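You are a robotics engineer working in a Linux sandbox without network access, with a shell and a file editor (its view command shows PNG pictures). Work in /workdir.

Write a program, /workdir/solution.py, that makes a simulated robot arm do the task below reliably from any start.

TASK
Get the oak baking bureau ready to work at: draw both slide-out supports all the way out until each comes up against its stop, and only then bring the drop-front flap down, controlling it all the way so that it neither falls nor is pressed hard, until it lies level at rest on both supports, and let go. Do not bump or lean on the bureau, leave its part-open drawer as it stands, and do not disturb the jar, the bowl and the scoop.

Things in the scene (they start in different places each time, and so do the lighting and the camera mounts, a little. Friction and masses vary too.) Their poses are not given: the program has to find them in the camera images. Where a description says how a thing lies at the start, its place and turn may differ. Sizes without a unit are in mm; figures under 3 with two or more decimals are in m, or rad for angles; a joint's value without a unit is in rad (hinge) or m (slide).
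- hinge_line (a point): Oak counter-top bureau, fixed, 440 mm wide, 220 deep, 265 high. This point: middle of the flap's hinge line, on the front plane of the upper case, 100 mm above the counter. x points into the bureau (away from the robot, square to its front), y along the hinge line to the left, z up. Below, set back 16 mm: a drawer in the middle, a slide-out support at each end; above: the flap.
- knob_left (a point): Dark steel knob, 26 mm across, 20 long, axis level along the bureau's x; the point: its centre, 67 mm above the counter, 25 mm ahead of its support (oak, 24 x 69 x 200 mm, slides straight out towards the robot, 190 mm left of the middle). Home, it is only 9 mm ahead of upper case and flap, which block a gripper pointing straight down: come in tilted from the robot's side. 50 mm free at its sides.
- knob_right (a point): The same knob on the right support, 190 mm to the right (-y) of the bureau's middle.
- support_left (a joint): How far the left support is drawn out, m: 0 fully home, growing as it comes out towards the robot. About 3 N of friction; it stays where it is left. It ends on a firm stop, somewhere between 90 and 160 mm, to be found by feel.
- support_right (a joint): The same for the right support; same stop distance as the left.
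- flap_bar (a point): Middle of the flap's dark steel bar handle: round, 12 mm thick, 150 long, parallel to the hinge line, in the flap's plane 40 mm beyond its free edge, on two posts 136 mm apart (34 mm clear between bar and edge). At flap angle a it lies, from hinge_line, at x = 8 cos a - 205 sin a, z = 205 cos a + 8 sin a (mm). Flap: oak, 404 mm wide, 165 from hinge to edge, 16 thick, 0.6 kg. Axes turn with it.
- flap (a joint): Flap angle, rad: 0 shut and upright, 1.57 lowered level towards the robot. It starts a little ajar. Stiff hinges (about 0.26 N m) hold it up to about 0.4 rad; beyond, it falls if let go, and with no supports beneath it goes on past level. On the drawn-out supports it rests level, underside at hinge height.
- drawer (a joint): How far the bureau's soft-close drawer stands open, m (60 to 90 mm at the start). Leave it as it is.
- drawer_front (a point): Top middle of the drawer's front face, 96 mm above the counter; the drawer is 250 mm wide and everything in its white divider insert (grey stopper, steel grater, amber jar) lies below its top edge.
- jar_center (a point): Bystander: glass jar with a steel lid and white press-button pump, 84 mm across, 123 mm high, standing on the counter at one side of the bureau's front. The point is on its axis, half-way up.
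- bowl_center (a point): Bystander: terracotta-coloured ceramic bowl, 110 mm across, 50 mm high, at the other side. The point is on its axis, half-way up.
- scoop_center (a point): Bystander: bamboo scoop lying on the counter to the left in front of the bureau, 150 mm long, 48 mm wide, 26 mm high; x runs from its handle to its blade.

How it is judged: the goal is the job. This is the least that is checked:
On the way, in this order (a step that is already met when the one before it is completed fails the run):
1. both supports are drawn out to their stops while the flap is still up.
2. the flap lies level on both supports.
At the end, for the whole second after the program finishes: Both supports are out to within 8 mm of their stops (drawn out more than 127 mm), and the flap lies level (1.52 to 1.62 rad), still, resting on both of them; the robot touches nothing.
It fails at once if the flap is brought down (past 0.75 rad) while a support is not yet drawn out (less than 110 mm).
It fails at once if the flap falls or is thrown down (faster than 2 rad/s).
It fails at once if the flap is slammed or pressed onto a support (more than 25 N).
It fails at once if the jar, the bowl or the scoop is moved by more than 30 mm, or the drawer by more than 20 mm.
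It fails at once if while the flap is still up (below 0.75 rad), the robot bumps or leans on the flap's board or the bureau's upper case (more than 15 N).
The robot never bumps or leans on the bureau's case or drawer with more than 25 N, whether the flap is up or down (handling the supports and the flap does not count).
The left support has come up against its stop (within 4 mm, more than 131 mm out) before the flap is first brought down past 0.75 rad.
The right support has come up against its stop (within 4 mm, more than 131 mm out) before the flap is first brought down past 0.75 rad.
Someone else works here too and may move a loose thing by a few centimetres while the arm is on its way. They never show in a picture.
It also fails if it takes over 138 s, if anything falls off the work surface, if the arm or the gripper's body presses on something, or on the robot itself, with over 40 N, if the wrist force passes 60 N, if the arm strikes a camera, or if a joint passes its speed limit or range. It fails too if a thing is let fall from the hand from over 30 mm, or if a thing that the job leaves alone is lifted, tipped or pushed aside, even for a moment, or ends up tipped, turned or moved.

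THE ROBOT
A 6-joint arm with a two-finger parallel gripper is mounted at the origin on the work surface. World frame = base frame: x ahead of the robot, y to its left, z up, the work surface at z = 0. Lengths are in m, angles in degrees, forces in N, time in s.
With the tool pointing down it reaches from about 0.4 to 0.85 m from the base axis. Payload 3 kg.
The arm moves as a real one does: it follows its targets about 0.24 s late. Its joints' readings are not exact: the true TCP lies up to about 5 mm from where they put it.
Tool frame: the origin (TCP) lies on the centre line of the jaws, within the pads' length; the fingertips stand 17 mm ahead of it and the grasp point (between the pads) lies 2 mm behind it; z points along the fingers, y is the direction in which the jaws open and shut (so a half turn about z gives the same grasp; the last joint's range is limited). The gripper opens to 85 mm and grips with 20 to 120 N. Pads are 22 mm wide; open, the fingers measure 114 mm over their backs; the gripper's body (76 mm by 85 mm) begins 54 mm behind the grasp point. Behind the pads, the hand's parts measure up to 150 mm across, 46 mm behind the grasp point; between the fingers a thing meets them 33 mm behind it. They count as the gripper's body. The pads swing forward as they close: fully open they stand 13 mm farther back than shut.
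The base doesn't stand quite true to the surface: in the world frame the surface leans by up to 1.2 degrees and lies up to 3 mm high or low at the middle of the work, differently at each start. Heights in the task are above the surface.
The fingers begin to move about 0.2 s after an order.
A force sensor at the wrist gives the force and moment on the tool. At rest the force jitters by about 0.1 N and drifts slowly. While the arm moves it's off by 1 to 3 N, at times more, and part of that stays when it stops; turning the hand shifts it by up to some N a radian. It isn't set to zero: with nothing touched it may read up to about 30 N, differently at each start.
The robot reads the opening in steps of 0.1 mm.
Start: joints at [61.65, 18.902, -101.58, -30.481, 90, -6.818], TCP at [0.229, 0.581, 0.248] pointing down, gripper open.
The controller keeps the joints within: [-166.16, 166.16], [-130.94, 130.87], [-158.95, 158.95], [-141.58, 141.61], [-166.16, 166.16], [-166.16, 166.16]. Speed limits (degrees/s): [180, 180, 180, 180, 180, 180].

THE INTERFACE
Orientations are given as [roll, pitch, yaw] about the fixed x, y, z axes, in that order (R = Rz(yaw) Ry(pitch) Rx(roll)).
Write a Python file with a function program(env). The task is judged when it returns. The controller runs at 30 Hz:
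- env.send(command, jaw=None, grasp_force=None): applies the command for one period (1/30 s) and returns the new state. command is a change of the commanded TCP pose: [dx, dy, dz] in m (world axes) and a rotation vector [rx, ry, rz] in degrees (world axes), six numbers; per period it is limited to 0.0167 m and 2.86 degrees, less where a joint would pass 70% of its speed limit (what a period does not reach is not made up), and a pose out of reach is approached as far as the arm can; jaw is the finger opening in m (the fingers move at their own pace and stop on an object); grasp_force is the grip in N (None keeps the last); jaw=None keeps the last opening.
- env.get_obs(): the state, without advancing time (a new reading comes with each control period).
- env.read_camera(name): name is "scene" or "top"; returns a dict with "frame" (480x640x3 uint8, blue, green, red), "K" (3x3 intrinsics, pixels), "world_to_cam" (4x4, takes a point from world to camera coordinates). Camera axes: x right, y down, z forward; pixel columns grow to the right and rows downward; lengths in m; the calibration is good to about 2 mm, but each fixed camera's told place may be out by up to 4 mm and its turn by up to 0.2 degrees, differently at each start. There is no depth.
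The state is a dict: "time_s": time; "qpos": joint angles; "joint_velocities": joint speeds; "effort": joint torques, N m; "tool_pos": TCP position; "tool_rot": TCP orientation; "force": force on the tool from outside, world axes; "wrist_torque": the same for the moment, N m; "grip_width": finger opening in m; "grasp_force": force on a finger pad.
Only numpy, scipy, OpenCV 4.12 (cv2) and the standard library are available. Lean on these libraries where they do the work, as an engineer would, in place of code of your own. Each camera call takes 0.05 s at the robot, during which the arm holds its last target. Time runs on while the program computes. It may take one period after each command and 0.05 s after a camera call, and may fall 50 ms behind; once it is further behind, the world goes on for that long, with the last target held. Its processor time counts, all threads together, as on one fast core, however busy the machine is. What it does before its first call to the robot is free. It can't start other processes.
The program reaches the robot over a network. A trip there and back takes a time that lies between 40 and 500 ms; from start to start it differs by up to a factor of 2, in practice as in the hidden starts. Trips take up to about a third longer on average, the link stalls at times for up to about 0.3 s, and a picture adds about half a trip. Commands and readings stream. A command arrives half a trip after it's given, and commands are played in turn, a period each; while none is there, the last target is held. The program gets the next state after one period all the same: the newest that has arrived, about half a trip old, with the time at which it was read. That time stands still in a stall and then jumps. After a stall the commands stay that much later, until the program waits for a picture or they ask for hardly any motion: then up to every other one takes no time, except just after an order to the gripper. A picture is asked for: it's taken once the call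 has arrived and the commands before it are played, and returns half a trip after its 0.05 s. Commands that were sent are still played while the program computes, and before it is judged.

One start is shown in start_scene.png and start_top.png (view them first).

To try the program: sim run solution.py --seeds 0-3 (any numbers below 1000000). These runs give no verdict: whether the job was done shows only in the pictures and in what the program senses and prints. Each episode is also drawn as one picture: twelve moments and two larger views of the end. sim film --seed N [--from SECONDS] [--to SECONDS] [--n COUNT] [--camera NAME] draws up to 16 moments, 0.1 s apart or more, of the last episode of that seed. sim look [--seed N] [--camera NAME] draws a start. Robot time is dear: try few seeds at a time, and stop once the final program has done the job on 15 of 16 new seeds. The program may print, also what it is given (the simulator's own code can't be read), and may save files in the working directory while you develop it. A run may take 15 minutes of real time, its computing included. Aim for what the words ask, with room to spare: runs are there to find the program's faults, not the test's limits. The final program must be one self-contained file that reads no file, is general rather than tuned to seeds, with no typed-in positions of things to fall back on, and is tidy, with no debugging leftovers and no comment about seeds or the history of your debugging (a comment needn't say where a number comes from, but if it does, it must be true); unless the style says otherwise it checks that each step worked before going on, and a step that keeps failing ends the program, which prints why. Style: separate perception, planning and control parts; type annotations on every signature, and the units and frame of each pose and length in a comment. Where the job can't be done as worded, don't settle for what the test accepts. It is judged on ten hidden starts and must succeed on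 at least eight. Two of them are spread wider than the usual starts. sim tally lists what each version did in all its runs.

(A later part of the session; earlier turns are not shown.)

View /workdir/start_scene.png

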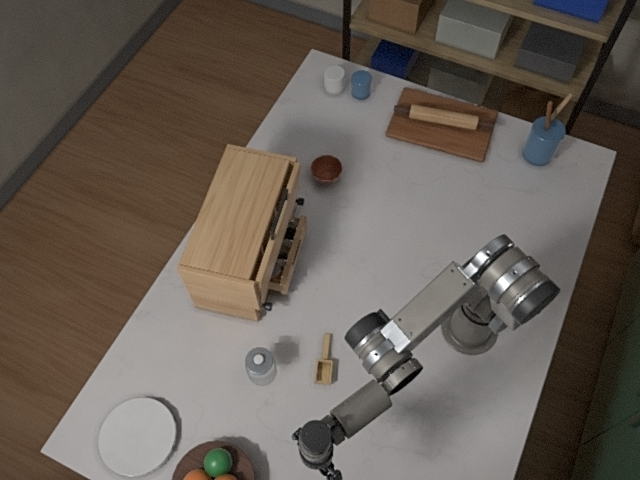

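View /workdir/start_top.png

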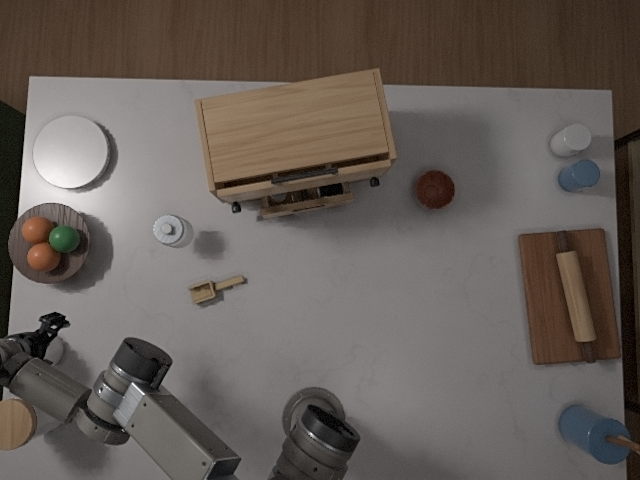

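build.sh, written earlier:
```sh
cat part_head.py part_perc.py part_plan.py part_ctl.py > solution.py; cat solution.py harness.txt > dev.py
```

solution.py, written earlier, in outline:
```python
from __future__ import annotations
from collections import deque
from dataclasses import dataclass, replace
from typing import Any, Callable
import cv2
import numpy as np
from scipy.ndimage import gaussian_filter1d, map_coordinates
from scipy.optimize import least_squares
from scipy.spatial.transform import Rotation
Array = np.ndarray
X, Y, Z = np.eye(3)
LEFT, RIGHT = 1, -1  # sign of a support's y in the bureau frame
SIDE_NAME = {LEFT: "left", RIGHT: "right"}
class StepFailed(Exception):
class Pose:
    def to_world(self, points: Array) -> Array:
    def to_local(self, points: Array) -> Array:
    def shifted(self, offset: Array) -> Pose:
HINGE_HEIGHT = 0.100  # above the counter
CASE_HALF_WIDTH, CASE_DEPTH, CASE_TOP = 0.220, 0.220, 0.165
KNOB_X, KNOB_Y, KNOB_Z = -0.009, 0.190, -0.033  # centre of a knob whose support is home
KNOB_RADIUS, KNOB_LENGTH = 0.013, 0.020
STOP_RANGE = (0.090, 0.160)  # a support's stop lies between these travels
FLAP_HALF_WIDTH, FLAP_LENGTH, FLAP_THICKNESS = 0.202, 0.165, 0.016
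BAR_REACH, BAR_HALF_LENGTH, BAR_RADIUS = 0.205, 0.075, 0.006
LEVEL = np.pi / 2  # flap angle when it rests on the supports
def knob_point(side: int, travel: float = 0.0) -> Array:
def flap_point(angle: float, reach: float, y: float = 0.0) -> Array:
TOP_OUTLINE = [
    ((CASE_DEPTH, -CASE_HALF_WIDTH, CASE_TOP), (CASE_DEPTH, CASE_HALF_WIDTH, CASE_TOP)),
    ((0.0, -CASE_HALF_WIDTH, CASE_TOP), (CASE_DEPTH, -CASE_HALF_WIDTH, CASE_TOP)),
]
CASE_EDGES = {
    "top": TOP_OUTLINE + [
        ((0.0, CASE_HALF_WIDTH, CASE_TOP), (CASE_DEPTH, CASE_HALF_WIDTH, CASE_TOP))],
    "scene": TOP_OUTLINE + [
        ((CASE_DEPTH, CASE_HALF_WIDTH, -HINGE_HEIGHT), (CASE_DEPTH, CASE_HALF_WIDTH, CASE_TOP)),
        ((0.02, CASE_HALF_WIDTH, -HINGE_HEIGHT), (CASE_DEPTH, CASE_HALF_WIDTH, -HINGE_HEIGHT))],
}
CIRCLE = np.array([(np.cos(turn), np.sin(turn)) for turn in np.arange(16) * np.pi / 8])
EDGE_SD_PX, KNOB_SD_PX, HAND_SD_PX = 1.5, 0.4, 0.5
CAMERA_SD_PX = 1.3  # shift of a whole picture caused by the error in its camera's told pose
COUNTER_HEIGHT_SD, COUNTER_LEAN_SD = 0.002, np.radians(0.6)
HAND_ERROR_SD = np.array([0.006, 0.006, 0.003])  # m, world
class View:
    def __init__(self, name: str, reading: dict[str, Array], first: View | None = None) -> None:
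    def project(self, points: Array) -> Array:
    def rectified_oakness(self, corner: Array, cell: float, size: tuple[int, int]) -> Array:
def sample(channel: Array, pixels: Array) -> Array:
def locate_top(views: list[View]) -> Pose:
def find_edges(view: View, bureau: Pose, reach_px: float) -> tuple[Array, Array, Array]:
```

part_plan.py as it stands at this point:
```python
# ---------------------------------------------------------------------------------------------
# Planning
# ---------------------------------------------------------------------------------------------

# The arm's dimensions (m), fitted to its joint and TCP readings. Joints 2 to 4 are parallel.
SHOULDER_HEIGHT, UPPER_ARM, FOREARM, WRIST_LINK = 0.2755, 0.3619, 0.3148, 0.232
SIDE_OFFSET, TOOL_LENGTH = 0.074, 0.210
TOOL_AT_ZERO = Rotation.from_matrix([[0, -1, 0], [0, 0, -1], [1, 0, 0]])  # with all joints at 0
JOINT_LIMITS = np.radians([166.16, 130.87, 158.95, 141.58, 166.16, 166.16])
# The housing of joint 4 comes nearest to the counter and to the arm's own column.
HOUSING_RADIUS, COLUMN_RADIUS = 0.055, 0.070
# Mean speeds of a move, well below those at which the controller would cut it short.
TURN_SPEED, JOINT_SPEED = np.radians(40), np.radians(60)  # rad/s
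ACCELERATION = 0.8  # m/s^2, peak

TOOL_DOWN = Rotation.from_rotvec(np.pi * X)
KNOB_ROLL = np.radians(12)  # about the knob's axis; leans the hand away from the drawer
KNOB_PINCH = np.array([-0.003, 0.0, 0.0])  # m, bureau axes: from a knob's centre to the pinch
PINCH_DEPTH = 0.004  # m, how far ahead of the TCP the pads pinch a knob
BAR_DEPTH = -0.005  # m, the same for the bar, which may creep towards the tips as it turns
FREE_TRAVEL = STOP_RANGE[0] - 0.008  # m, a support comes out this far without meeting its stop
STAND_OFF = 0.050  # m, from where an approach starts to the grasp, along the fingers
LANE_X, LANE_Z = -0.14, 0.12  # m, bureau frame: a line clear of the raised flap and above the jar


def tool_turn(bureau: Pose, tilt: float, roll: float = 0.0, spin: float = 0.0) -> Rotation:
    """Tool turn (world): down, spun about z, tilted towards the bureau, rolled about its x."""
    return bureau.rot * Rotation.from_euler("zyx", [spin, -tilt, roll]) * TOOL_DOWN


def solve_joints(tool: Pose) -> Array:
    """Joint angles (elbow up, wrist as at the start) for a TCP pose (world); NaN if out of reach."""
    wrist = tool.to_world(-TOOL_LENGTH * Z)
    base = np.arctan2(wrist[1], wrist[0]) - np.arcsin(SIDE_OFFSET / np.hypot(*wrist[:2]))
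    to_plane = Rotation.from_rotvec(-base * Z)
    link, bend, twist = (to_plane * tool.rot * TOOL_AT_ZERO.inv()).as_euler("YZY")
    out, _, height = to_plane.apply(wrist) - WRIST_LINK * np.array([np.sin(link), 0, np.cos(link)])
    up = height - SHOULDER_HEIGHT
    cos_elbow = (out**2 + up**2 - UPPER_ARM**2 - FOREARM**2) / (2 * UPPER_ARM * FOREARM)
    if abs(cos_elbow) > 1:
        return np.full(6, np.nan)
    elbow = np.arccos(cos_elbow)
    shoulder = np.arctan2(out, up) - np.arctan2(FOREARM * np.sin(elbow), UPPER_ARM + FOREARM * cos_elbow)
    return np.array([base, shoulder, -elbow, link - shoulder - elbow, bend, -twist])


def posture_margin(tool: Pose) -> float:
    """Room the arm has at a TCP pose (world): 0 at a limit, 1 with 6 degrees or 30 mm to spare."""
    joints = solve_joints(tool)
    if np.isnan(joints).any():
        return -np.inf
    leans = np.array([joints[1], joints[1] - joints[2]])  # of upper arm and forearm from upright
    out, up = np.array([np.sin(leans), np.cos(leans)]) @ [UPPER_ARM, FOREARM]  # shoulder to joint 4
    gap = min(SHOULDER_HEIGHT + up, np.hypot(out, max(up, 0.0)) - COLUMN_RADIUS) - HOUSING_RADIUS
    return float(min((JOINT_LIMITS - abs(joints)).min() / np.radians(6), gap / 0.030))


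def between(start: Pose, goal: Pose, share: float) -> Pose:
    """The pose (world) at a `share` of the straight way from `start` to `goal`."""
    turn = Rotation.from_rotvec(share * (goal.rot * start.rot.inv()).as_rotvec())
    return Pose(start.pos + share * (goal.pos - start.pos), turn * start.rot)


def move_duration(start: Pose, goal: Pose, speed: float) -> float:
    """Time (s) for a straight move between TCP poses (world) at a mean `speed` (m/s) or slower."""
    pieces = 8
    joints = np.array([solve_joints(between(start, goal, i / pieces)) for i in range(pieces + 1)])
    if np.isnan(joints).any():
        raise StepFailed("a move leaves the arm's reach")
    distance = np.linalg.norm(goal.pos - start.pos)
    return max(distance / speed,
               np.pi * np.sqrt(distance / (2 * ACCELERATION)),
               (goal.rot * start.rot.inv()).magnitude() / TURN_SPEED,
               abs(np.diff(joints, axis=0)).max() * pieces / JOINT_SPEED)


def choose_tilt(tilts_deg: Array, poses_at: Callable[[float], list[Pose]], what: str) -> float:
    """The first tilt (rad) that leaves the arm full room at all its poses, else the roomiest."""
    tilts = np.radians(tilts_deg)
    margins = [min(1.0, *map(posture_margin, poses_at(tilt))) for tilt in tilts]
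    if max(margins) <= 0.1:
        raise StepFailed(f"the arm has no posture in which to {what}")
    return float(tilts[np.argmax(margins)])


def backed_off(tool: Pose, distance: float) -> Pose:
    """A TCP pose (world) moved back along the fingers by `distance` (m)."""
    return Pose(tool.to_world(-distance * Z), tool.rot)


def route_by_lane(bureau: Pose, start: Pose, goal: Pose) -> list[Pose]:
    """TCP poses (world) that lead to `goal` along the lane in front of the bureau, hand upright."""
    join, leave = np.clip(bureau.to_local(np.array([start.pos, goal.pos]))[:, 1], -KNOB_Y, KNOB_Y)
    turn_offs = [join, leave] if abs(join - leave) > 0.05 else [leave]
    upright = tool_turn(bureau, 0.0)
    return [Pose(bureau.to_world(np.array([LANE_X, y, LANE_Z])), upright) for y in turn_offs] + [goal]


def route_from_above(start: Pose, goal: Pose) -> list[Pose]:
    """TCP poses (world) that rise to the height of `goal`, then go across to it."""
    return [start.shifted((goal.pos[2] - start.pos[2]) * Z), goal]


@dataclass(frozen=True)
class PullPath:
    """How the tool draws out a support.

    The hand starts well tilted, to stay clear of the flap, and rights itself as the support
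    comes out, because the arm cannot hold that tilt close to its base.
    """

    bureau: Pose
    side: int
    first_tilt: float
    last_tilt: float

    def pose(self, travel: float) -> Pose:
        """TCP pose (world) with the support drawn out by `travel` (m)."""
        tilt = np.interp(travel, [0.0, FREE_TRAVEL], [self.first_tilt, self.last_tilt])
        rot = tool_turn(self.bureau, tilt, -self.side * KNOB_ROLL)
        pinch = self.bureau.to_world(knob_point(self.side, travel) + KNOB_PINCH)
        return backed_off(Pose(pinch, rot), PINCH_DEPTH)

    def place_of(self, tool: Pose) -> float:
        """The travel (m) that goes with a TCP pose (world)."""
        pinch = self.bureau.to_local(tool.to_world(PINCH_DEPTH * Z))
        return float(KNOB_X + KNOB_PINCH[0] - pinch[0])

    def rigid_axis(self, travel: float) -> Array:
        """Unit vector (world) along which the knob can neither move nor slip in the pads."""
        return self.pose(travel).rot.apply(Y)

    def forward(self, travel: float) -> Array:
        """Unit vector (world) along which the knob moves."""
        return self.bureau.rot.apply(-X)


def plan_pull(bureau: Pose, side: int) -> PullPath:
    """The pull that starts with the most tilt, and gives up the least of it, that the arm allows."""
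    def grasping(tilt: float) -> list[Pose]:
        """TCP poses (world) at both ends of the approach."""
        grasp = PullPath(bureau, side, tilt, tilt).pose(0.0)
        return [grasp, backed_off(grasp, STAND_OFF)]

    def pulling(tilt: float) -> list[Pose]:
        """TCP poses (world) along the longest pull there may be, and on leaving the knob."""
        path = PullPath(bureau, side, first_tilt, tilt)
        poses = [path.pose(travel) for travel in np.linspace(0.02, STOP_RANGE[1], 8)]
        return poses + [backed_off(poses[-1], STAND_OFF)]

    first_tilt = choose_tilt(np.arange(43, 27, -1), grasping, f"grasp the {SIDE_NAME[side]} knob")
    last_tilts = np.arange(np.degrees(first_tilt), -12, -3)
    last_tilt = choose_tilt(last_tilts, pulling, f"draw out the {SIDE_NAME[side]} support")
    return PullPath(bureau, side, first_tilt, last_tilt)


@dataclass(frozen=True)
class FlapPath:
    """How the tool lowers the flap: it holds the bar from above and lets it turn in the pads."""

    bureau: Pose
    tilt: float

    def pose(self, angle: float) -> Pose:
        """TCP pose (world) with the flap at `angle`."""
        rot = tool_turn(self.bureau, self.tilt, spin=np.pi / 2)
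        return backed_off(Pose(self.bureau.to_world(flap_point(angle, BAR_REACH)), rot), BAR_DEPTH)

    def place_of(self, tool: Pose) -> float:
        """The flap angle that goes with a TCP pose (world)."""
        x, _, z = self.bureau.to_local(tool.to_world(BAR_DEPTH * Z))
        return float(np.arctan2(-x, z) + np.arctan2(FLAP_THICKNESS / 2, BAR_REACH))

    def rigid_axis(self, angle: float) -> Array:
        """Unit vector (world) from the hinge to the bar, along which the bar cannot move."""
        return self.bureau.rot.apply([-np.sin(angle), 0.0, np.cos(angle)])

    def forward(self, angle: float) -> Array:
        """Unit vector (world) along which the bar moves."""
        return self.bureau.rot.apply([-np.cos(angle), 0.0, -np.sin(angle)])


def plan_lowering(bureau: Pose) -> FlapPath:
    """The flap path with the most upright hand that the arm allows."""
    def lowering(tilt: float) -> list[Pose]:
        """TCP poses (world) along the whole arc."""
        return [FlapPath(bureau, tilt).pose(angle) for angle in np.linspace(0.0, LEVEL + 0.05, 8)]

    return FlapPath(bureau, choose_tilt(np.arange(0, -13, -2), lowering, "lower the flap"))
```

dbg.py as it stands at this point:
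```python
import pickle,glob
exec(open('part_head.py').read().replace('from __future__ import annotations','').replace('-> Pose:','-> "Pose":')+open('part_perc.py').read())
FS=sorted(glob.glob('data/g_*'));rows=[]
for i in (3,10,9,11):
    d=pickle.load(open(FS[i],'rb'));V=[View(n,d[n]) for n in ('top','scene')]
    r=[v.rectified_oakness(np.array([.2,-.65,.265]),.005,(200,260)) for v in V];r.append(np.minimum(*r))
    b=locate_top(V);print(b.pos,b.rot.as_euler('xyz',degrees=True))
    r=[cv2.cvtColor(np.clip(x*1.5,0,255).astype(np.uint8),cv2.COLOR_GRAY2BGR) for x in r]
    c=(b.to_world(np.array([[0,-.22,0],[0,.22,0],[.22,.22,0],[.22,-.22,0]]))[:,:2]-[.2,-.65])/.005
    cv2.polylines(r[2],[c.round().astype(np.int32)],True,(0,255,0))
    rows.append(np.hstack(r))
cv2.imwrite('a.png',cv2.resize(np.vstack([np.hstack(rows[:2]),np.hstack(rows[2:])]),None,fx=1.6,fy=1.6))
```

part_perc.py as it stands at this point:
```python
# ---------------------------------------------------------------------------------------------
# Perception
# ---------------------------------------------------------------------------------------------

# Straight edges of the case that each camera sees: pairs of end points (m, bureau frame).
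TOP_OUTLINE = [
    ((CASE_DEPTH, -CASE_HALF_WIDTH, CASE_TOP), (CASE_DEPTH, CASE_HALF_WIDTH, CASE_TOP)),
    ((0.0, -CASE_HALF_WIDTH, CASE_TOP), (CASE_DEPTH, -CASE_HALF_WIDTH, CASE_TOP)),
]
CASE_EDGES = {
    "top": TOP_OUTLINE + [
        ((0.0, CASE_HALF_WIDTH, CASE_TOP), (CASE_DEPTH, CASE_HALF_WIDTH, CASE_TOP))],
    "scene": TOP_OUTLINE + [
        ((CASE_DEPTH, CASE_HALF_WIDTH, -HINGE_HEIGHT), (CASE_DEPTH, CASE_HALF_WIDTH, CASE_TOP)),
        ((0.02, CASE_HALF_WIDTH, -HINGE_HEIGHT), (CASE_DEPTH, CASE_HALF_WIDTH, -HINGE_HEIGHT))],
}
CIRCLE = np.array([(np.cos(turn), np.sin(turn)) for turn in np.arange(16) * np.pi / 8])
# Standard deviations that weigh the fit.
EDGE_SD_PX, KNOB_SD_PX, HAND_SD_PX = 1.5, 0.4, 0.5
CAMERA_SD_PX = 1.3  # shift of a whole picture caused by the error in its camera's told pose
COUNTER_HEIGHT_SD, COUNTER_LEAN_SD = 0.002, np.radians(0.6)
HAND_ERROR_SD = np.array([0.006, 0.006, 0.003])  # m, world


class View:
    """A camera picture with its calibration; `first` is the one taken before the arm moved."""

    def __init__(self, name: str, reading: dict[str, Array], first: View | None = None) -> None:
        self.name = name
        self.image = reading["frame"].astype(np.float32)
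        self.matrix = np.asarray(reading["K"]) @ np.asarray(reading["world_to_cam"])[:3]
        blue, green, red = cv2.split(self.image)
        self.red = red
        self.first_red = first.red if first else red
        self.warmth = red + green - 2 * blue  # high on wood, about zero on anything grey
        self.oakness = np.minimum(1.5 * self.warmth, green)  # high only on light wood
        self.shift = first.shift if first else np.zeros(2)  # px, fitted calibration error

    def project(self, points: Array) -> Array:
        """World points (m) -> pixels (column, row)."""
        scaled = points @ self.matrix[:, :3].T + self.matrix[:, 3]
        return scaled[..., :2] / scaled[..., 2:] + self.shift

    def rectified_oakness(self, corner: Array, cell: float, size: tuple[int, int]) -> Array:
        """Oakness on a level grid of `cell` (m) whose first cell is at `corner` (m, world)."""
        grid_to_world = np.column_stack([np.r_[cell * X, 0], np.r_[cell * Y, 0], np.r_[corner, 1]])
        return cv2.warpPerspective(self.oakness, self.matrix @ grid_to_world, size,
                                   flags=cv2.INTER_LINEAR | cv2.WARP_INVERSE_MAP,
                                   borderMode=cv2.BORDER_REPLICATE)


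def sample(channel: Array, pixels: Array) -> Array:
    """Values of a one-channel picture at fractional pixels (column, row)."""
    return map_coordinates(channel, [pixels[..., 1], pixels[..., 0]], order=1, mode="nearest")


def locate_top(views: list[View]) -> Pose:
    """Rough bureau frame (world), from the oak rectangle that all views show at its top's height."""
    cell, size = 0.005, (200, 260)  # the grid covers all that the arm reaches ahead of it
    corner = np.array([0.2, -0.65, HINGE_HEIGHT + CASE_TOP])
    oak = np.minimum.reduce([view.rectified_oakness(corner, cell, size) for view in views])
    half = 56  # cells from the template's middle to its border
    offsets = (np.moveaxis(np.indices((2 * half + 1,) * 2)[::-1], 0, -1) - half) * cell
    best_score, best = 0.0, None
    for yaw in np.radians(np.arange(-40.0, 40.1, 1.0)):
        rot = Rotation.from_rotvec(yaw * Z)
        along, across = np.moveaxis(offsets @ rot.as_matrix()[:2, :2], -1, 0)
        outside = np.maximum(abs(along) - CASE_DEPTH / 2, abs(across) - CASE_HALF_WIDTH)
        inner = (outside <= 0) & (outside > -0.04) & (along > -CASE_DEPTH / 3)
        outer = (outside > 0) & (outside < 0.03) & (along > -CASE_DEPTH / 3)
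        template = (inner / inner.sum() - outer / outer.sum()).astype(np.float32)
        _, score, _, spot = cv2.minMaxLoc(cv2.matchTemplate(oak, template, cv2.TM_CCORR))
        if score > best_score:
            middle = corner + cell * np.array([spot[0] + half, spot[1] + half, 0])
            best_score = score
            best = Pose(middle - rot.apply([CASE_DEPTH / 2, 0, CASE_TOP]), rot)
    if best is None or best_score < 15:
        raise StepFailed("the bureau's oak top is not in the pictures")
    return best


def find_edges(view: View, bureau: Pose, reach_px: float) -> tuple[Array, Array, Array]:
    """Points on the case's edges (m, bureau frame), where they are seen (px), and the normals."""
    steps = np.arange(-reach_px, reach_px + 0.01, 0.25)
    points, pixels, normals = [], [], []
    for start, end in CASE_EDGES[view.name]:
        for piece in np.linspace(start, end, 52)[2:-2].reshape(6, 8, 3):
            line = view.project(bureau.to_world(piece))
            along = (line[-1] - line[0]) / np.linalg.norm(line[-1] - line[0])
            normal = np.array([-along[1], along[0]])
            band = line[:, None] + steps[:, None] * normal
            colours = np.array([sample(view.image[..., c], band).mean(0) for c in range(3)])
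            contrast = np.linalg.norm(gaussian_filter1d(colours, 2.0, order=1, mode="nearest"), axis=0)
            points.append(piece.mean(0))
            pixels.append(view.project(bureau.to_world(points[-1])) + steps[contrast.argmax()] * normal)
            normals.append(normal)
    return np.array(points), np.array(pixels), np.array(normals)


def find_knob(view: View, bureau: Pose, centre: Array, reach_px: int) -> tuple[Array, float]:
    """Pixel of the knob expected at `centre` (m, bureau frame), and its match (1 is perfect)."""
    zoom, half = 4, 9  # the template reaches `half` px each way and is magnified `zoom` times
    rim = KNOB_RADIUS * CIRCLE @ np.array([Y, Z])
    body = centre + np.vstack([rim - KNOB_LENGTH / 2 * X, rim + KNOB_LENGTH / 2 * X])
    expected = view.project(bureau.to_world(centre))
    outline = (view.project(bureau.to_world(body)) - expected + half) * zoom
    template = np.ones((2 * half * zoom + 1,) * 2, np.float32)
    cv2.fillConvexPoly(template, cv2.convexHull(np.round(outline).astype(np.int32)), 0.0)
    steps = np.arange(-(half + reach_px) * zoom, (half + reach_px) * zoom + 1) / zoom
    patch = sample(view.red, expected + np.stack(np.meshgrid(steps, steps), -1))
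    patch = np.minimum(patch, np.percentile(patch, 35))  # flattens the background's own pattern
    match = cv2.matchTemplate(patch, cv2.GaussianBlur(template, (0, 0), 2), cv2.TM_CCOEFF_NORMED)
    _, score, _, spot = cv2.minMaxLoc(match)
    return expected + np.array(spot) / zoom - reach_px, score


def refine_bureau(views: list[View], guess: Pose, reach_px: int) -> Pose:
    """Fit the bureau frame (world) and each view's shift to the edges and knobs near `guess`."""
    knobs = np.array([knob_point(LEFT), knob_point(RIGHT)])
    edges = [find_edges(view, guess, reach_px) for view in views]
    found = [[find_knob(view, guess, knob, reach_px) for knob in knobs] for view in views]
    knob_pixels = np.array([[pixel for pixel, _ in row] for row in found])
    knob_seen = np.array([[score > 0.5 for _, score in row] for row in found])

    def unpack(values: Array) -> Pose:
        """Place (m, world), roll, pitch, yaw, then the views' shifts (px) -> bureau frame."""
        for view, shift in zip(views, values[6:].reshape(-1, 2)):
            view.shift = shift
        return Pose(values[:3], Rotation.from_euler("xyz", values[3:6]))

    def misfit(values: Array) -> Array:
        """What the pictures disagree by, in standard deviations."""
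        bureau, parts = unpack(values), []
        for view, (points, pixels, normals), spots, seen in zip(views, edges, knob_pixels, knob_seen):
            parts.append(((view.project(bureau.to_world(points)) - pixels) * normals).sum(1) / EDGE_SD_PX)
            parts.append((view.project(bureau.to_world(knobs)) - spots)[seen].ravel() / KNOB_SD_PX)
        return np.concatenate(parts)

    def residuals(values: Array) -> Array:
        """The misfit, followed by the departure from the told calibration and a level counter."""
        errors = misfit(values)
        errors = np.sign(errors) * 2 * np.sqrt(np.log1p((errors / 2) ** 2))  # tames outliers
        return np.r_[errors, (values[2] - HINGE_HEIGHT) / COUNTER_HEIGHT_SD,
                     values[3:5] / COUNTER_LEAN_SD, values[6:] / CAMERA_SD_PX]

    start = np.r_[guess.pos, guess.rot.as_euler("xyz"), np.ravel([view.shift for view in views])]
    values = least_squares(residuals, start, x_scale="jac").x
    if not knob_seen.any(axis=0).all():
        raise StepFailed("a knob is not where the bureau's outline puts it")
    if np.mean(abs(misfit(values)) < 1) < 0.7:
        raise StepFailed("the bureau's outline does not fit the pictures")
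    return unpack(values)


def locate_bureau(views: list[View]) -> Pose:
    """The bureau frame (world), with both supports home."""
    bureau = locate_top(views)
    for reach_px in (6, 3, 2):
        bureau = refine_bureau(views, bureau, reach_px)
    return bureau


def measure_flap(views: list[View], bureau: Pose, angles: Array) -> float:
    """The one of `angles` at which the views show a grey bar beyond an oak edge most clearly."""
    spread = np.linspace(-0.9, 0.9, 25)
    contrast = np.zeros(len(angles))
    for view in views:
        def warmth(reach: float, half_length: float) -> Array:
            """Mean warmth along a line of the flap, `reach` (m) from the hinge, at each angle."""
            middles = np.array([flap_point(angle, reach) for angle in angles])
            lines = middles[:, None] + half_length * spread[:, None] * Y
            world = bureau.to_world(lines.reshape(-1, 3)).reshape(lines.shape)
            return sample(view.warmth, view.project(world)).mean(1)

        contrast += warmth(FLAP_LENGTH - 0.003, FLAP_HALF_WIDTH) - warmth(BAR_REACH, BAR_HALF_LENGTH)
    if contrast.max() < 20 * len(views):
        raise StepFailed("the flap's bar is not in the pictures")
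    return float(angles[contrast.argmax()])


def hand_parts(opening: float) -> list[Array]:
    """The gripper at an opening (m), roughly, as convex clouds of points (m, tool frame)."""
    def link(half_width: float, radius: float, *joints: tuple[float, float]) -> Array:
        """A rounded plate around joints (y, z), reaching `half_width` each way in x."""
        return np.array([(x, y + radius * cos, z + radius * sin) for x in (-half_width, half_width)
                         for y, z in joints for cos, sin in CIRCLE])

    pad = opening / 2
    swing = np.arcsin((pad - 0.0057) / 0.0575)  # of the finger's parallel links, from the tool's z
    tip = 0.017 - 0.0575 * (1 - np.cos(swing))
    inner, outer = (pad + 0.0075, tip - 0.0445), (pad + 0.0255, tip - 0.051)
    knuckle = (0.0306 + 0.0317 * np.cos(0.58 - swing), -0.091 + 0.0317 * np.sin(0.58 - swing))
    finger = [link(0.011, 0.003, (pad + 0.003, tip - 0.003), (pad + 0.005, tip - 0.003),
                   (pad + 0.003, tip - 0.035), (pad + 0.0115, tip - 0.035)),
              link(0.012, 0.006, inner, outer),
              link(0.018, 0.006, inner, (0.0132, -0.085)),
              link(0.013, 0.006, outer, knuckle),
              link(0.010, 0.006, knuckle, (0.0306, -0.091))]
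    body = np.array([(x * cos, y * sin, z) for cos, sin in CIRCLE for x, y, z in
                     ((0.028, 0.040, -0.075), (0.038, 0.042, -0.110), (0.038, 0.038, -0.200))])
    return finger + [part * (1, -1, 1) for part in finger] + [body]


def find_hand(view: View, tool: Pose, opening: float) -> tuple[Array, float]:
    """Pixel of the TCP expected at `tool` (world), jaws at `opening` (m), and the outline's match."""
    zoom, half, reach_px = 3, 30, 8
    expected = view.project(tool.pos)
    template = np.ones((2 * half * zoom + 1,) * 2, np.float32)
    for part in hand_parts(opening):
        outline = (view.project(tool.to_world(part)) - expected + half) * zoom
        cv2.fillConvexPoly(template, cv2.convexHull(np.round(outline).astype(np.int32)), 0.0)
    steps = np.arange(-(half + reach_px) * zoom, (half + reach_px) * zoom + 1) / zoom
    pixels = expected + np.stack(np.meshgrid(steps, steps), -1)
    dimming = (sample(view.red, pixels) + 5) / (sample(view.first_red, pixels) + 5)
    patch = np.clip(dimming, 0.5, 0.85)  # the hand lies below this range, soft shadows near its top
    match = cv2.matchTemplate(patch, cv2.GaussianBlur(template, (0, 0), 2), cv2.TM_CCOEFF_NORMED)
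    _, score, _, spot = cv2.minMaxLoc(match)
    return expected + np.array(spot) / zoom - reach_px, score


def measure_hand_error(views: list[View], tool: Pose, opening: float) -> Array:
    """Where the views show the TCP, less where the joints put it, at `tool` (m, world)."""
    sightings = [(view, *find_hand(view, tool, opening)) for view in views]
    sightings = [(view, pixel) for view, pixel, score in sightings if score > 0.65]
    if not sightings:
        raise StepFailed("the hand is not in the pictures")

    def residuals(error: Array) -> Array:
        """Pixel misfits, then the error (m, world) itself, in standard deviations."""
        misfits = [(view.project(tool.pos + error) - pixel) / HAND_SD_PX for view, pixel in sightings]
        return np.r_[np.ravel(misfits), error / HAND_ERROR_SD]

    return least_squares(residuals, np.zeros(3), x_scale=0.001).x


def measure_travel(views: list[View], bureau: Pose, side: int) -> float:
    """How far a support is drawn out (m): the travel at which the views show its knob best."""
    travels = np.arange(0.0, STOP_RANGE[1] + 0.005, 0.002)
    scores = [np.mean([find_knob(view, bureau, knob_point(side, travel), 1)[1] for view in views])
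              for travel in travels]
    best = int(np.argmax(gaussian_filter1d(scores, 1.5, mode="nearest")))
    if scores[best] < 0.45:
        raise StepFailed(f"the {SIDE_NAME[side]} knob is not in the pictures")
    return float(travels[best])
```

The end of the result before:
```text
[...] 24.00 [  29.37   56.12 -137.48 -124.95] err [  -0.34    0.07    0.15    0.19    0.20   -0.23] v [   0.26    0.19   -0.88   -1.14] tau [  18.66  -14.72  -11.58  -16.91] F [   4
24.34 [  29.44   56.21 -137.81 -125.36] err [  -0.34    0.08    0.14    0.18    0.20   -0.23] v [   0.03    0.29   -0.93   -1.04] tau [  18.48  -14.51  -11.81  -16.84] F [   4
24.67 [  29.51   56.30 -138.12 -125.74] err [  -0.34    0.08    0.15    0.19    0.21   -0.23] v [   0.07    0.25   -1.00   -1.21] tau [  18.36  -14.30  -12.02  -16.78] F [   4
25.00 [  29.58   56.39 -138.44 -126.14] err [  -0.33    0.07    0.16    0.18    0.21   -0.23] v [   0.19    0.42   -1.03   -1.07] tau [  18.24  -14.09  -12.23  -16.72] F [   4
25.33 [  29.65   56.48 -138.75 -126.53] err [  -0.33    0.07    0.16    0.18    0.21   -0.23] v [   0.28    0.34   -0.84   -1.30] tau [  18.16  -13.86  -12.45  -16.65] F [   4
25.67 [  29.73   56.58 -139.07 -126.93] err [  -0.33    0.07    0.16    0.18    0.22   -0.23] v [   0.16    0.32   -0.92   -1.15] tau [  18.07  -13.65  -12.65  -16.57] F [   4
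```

```bash
cd /workdir; python3 - <<'E'
s=open('part_plan.py').read()
a=s.index("@dataclass(frozen=True)\nclass FlapPath")
s=s[:a]+'''@dataclass(frozen=True)
class CradlePath:
    """How the tool lowers the flap.

    The hand comes from the left, sloping down by `slope`, and keeps the end of the bar loosely
    between its pads, turning with the flap. The rear finger draws the flap out until it tips onto
    the front finger, which ends up underneath and sets it down. Nothing is clamped, so the stiff
    arm cannot strain the hinges or press the flap onto the supports.
    """

    bureau: Pose
    slope: float

    def directions(self, angle: float) -> tuple[Array, Array, float]:
        """Finger direction, jaw direction (front to rear finger; bureau frame), skew to the flap."""
        fingers = Rotation.from_euler("xz", [self.slope, CRADLE_YAW]).apply(-Y)
        normal = np.array([np.cos(angle), 0.0, np.sin(angle)])
        skew = np.arcsin(fingers @ normal)
        return fingers, (normal - np.sin(skew) * fingers) / np.cos(skew), abs(skew)

    def opening(self, angle: float) -> float:
        """Opening (m) that leaves the bar a little play, and much more just before it lands."""
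        skew = self.directions(angle)[2]
        snug = (2 * BAR_RADIUS + CRADLE_DEPTH * np.sin(skew)) / np.cos(skew)
        return float(snug + np.interp(angle, *CRADLE_PLAY))

    def pose(self, angle: float) -> Pose:
        """TCP pose (world) in which the front pad touches the bar's end with the flap at `angle`."""
        fingers, jaws, _ = self.directions(angle)
        across_bar = jaws * (1, 0, 1) / np.hypot(jaws[0], jaws[2])
        touch = flap_point(angle, BAR_REACH, BAR_HALF_LENGTH) - BAR_RADIUS * across_bar
        tcp = touch + self.opening(angle) / 2 * jaws + (CRADLE_DEPTH - TIP_REACH) * fingers
        axes = Rotation.from_matrix(np.column_stack([np.cross(jaws, fingers), jaws, fingers]))
        return Pose(self.bureau.to_world(tcp), self.bureau.rot * axes * Rotation.from_rotvec(SPIN * Z))


def plan_lowering(bureau: Pose) -> CradlePath:
    """The cradle path with the least slope that clears the jar and that the arm allows."""
    def lowering(slope: float) -> list[Pose]:
        """TCP poses (world) along the whole arc."""
        return [CradlePath(bureau, slope).pose(angle) for angle in np.linspace(0.0, LEVEL + 0.1, 8)]

    return CradlePath(bureau, choose_tilt(np.arange(28, 39, 2), lowering, "lower the flap"))


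'''
a=s.index("BAR_DEPTH =");b=s.index("FREE_TRAVEL =")
s=s[:a]+'''CRADLE_DEPTH = 0.018  # m, how far the bar's end lies in from the fingertips
CRADLE_YAW = np.radians(9)  # about the bureau's z; keeps the hand's body off the flap's edge
CRADLE_PLAY = ((0.6, 1.0, 1.25, 1.5), (0.003, 0.007, 0.008, 0.024))  # m of play, by flap angle
SPIN = 0.0
'''+s[b:]
open('part_plan.py','w').write(s)
s=open('part_perc.py').read()
s=s.replace("tip = 0.017 -","tip = TIP_REACH -").replace("CIRCLE = np","TIP_REACH = 0.017  # m, tool frame: z of the fingertips when the jaws are shut\nCIRCLE = np")
open('part_perc.py','w').write(s)
E
sh build.sh; cat > tp2.py <<'E'
import solution as S
from solution import *
np.set_printoptions(suppress=True,linewidth=200)
B=[(.61,.117,13.5),(.597,-.067,-15),(.67,0,-2),(.57,.0,15),(.57,0,-15),(.70,.1,-10),(.7,-.1,10),(.57,.14,20),(.57,-.14,-20),(.55,0,0),(.58,.1,25),(.58,-.1,-25)]
for S.SPIN in (0,np.pi):
  for x,y,yaw in B:
    b=Pose(np.array([x,y,.1]),Rotation.from_euler('z',yaw,degrees=True));p=CradlePath(b,np.radians(28))
    print((x,y,yaw),*[np.degrees(solve_joints(p.pose(a))).round().astype(int) for a in (.1,.8,1.65)],round(min(posture_margin(p.pose(a)) for a in np.linspace(0,1.67,20)),1))
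print([round(p.opening(a)*1e3,1) for a in np.arange(0,1.7,.15)],p.directions(.1))
E
python3 tp2.py
```

```text
(0.61, 0.117, 13.5) [  28   20 -102  -22   29  -69] [  32    8 -126  -27   29  -26] [  33   29 -143  -62   30   27] 2.6
(0.597, -0.067, -15) [ 11  24 -84  11  32 -48] [  16   12 -105    8   35   -4] [  19   21 -125  -18   37   50] 5.6
(0.67, 0, -2) [ 16  29 -84  -7  29 -62] [  20   16 -110  -14   30  -20] [  21   29 -128  -42   31   34] 5.1
(0.57, 0.0, 15) [  19   17 -127  -64   28  -91] [  20   15 -152  -85   28  -54] [  19   79 -157 -155   28   -5] -2.3
(0.57, 0, -15) [ 17  25 -77  25  36 -39] [ 24  14 -98  21  40   5] [  28   22 -118   -3   43   60] 6.8
(0.7, 0.1, -10) [ 22  53 -28  45  35 -39] [ 27  35 -67  29  39   4] [ 30  38 -90   6  41  57] 10.2
(0.7, -0.1, 10) [   7   37 -104  -73   30 -106] [   6   37 -130 -101   31  -72] [   4   71 -131 -138   32  -25] 0.5
(0.57, 0.14, 20) [  32   15 -113  -32   28  -74] [  35    3 -136  -38   29  -32] [  37   34 -153  -83   29   21] 1.0
(0.57, -0.14, -20) [  4  20 -91   5  31 -51] [   9    8 -112    3   34   -7] [  12   19 -131  -24   36   48] 4.6
(0.55, 0, 0) [  19   12 -107  -10   30  -59] [  24   -1 -127   -9   32  -15] [  27   16 -147  -42   33   40] 2.0
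(0.58, 0.1, 25) [  28   20 -125  -65   29  -93] [  29   19 -150  -88   28  -56] [  28   76 -154 -151   29   -8] -1.7
(0.58, -0.1, -25) [  7  28 -73  26  35 -39] [ 13  17 -95  21  40   5] [  17   24 -115   -3   42   59] 7.3
(0.61, 0.117, 13.5) [  28   20 -102  -22   29  111] [  32    8 -126  -27   29  154] [  33   29 -143  -62   30 -153] -2.2
(0.597, -0.067, -15) [ 11  24 -84  11  32 132] [  16   12 -105    8   35  176] [  19   21 -125  -18   37 -130] -2.2
(0.67, 0, -2) [ 16  29 -84  -7  29 118] [  20   16 -110  -14   30  160] [  21   29 -128  -42   31 -146] -2.0
(0.57, 0.0, 15) [  19   17 -127  -64   28   89] [  20   15 -152  -85   28  126] [  19   79 -157 -155   28  175] -2.3
(0.57, 0, -15) [ 17  25 -77  25  36 141] [  24   14  -98   21   40 -175] [  28   22 -118   -3   43 -120] -2.2
(0.7, 0.1, -10) [ 22  53 -28  45  35 141] [  27   35  -67   29   39 -176] [  30   38  -90    6   41 -123] -1.9
(0.7, -0.1, 10) [   7   37 -104  -73   30   74] [   6   37 -130 -101   31  108] [   4   71 -131 -138   32  155] 0.5
(0.57, 0.14, 20) [  32   15 -113  -32   28  106] [  35    3 -136  -38   29  148] [  37   34 -153  -83   29 -159] -2.2
(0.57, -0.14, -20) [  4  20 -91   5  31 129] [   9    8 -112    3   34  173] [  12   19 -131  -24   36 -132] -2.0
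(0.55, 0, 0) [  19   12 -107  -10   30  121] [  24   -1 -127   -9   32  165] [  27   16 -147  -42   33 -140] -2.0
(0.58, 0.1, 25) [  28   20 -125  -65   29   87] [  29   19 -150  -88   28  124] [  28   76 -154 -151   29  172] -1.7
(0.58, -0.1, -25) [  7  28 -73  26  35 141] [  13   17  -95   21   40 -175] [  17   24 -115   -3   42 -121] -2.1
[17.6, 16.2, 15.1, 16.5, 17.9, 20.8, 23.8, 26.4, 28.4, 36.2, 46.8, 47.5] (array([ 0.13812343, -0.87207704, -0.46947156]), array([0.98654922, 0.07930507, 0.14293824]), np.float64(0.09068870189860381))
```

```bash
cd /workdir; cat > tp2.py <<'E'
import solution as S
from solution import *
from scipy.spatial import ConvexHull
np.set_printoptions(suppress=True,linewidth=200)
rng=np.random.default_rng(0)
def cloud(w):
    out=[]
    for P in hand_parts(w):
        for s in ConvexHull(P).simplices: out.append(rng.dirichlet([.4]*3,12)@P[s])
    return np.vstack(out)
box=lambda P,lo,hi:np.linalg.norm(np.maximum(np.maximum(np.array(lo)-P,P-hi),0),axis=1).min()*1e3
I=Pose(np.zeros(3),Rotation.identity())
for yaw in (9,4,0,-5):
  S.CRADLE_YAW=np.radians(yaw)
  for sl in (20,28,36):
    p=CradlePath(I,np.radians(sl));c=[]
    for a in (.1,.5,1,1.3,1.57,1.63):
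        P=p.pose(a).to_world(cloud(p.opening(a)));F=Rotation.from_rotvec(min(a,1.57)*Y).apply(P)
        c.append((round(box(F,[0,-.202,0],[.016,.202,.165])),round(min(box(P,[0,-.22,-.1],[.22,.22,.165]),box(P,[-.18,.177,-.07],[0,.203,0])))))
    m=[]
    for r,ry in [(.6,9),(.58,9),(.58,14),(.57,17),(.63,14),(.69,14),(.69,-14),(.57,-17)]:
        p=CradlePath(Pose(np.array([r,0,.1]),Rotation.from_euler('z',ry,degrees=True)),np.radians(sl))
        m.append(round(min(posture_margin(p.pose(a)) for a in np.linspace(0,1.67,20)),1))
    print(yaw,sl,c,m)
E
python3 tp2.py
```

```text
9 20 [(23, 25), (23, 66), (24, 94), (26, 49), (26, 28), (26, 24)] [1.0, 0.6, -0.6, -3.7, 0.7, 1.7, 10.1, 9.0]
9 28 [(21, 24), (21, 67), (22, 108), (24, 60), (26, 28), (26, 25)] [0.7, 0.2, -0.8, -3.9, 0.9, 2.5, 9.5, 7.4]
9 36 [(20, 22), (20, 67), (19, 119), (22, 71), (27, 34), (26, 26)] [0.6, -0.0, -1.1, -4.0, 0.9, 2.9, 8.2, 6.0]
4 20 [(23, 25), (23, 62), (25, 93), (26, 44), (24, 20), (19, 17)] [1.9, 1.5, 0.1, -0.9, 1.5, 3.2, -inf, 9.7]
4 28 [(22, 23), (21, 63), (23, 106), (26, 56), (24, 20), (23, 17)] [1.3, 0.8, -0.1, -1.2, 1.3, 3.1, 10.3, 8.1]
4 36 [(21, 22), (19, 64), (20, 118), (24, 69), (24, 27), (23, 19)] [0.9, 0.4, -0.3, -1.6, 1.2, 3.0, 9.0, 6.6]
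0 20 [(24, 24), (24, 60), (26, 92), (24, 41), (20, 14), (13, 12)] [2.7, 2.4, 0.7, -0.3, 1.8, 3.4, -inf, 10.2]
0 28 [(22, 23), (21, 61), (23, 106), (26, 53), (22, 15), (20, 11)] [1.8, 1.4, 0.2, -0.6, 1.5, 3.3, -inf, 8.6]
0 36 [(21, 21), (19, 61), (21, 118), (25, 66), (22, 24), (21, 15)] [1.3, 0.8, -0.0, -0.7, 1.4, 3.1, 9.6, 7.1]
-5 20 [(23, 24), (24, 57), (25, 92), (18, 38), (14, 9), (6, 9)] [3.9, 3.5, 1.7, 0.5, 2.7, 4.1, -inf, 10.8]
-5 28 [(22, 22), (22, 58), (25, 106), (24, 51), (18, 10), (14, 8)] [2.7, 2.3, 0.8, -0.1, 2.1, 3.7, -inf, 9.2]
-5 36 [(20, 21), (19, 58), (22, 114), (25, 65), (18, 21), (15, 13)] [1.9, 1.4, 0.4, -0.3, 1.8, 3.5, 10.3, 7.7]
```

```bash
cd /workdir; python3 - <<'E'
s=open('part_plan.py').read()
s=s.replace("SPIN = 0.0\n","").replace("CRADLE_YAW = np.radians(9)  # about the bureau's z; keeps the hand's body off the flap's edge\n",
"CRADLE_SLOPE = np.radians(30)  # of the fingers below level; keeps the wrist above the jar\nCRADLE_YAW = np.radians(8)  # about the bureau's z; keeps the hand off the flap's edge and the knob\n")
s=s.replace('''    The hand comes from the left, sloping down by `slope`, and keeps the end of the bar loosely
    between its pads, turning with the flap. The rear finger draws the flap out until it tips onto
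    the front finger, which ends up underneath and sets it down. Nothing is clamped, so the stiff
    arm cannot strain the hinges or press the flap onto the supports.
    """

    bureau: Pose
    slope: float
''','''    The hand comes from one side and keeps the end of the bar loosely between its pads, turning
    with the flap. The rear finger draws the flap out until it tips onto the front finger, which
    ends up underneath and sets it down. Nothing is clamped, so the stiff arm cannot strain the
    hinges or press the flap onto the supports.
    """

    bureau: Pose
    side: int
''')
s=s.replace('''Rotation.from_euler("xz", [self.slope, CRADLE_YAW]).apply(-Y)''','''Rotation.from_euler("xz", [CRADLE_SLOPE, CRADLE_YAW]).apply(-Y) * (1, self.side, 1)''')
s=s.replace("BAR_REACH, BAR_HALF_LENGTH) - BAR_RADIUS","BAR_REACH, self.side * BAR_HALF_LENGTH) - BAR_RADIUS")
s=s.replace('''        axes = Rotation.from_matrix(np.column_stack([np.cross(jaws, fingers), jaws, fingers]))
        return Pose(self.bureau.to_world(tcp), self.bureau.rot * axes * Rotation.from_rotvec(SPIN * Z))''','''        tool_y = self.side * jaws  # this way round, the last joint stays within its range
        axes = Rotation.from_matrix(np.column_stack([np.cross(tool_y, fingers), tool_y, fingers]))
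        return Pose(self.bureau.to_world(tcp), self.bureau.rot * axes)''')
a=s.index("def plan_lowering")
s=s[:a]+'''def plan_lowering(bureau: Pose) -> CradlePath:
    """The cradle path from the left, unless the arm is cramped there and less so on the right."""
    paths = [CradlePath(bureau, side) for side in (LEFT, RIGHT)]
    angles = np.linspace(0.0, LEVEL + 0.1, 8)
    margins = [min(2.0, *(posture_margin(path.pose(angle)) for angle in angles)) for path in paths]
    if max(margins) <= 0.1:
        raise StepFailed("the arm has no posture in which to lower the flap")
    return paths[np.argmax(margins)]


'''
open('part_plan.py','w').write(s)
E
sh build.sh; cat > tp2.py <<'E'
from solution import *
np.set_printoptions(suppress=True,linewidth=200)
for r,ry,be in [(.63,0,0),(.6,0,0),(.6,9,0),(.58,9,10),(.58,14,-10),(.57,17,0),(.57,0,0),(.57,4,15),(.63,14,0),(.69,14,0),(.69,0,0),(.69,-14,0),(.57,-17,0)]:
    b=Pose(np.array([r*np.cos(np.radians(be)),r*np.sin(np.radians(be)),.1]),Rotation.from_euler('z',ry+be,degrees=True))
    p=CradlePath(b,-1)
    print((r,ry,be),*[np.degrees(solve_joints(p.pose(a))).round() for a in (.1,1.65)],[round(min(posture_margin(CradlePath(b,s).pose(a)) for a in np.linspace(0,1.67,20)),1) for s in (1,-1)])
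E
python3 tp2.py
```

```text
(0.63, 0, 0) [-30.  23. -81.  19. 144.  42.] [ -40.   17. -127.  -11.  137.  -57.] [3.5, 3.7]
(0.6, 0, 0) [-31.  19. -85.  20. 143.  40.] [ -43.   13. -130.   -9.  135.  -60.] [2.9, 3.8]
(0.6, 9, 0) [-30.  27. -69.  35. 138.  31.] [ -42.   20. -117.    4.  129.  -67.] [0.8, 4.5]
(0.58, 9, 10) [-20.  24. -73.  35. 138.  30.] [ -34.   18. -119.    4.  128.  -69.] [0.2, 4.6]
(0.58, 14, -10) [-39.  29. -64.  42. 135.  26.] [ -53.   21. -112.    9.  124.  -72.] [-0.6, 5.1]
(0.57, 17, 0) [-29.  30. -61.  45. 133.  24.] [ -44.   23. -109.   12.  122.  -74.] [-3.5, 5.4]
(0.57, 0, 0) [-33.  15. -89.  21. 142.  38.] [ -46.   10. -133.   -7.  133.  -62.] [2.3, 3.9]
(0.57, 4, 15) [-17.  19. -83.  28. 140.  34.] [ -30.   13. -127.   -1.  130.  -66.] [1.1, 4.3]
(0.63, 14, 0) [-27.  37. -52.  45. 136.  28.] [ -40.   26. -105.   10.  127.  -69.] [1.0, 4.8]
(0.69, 14, 0) [-25.  49. -31.  52. 138.  31.] [-36.  33. -95.  11. 130. -66.] [2.9, 4.6]
(0.69, 0, 0) [-27.  31. -70.  19. 145.  46.] [ -36.   23. -119.  -14.  140.  -52.] [5.0, 3.5]
(0.69, -14, 0) [-29.  22. -98. -19. 149.  68.] [ -33.   28. -143.  -62.  148.  -27.] [9.3, 2.7]
(0.57, -17, 0) [ -35.    3. -118.  -14.  149.   62.] [ -44.    9. -161.  -50.  145.  -39.] [7.2, -0.4]
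```

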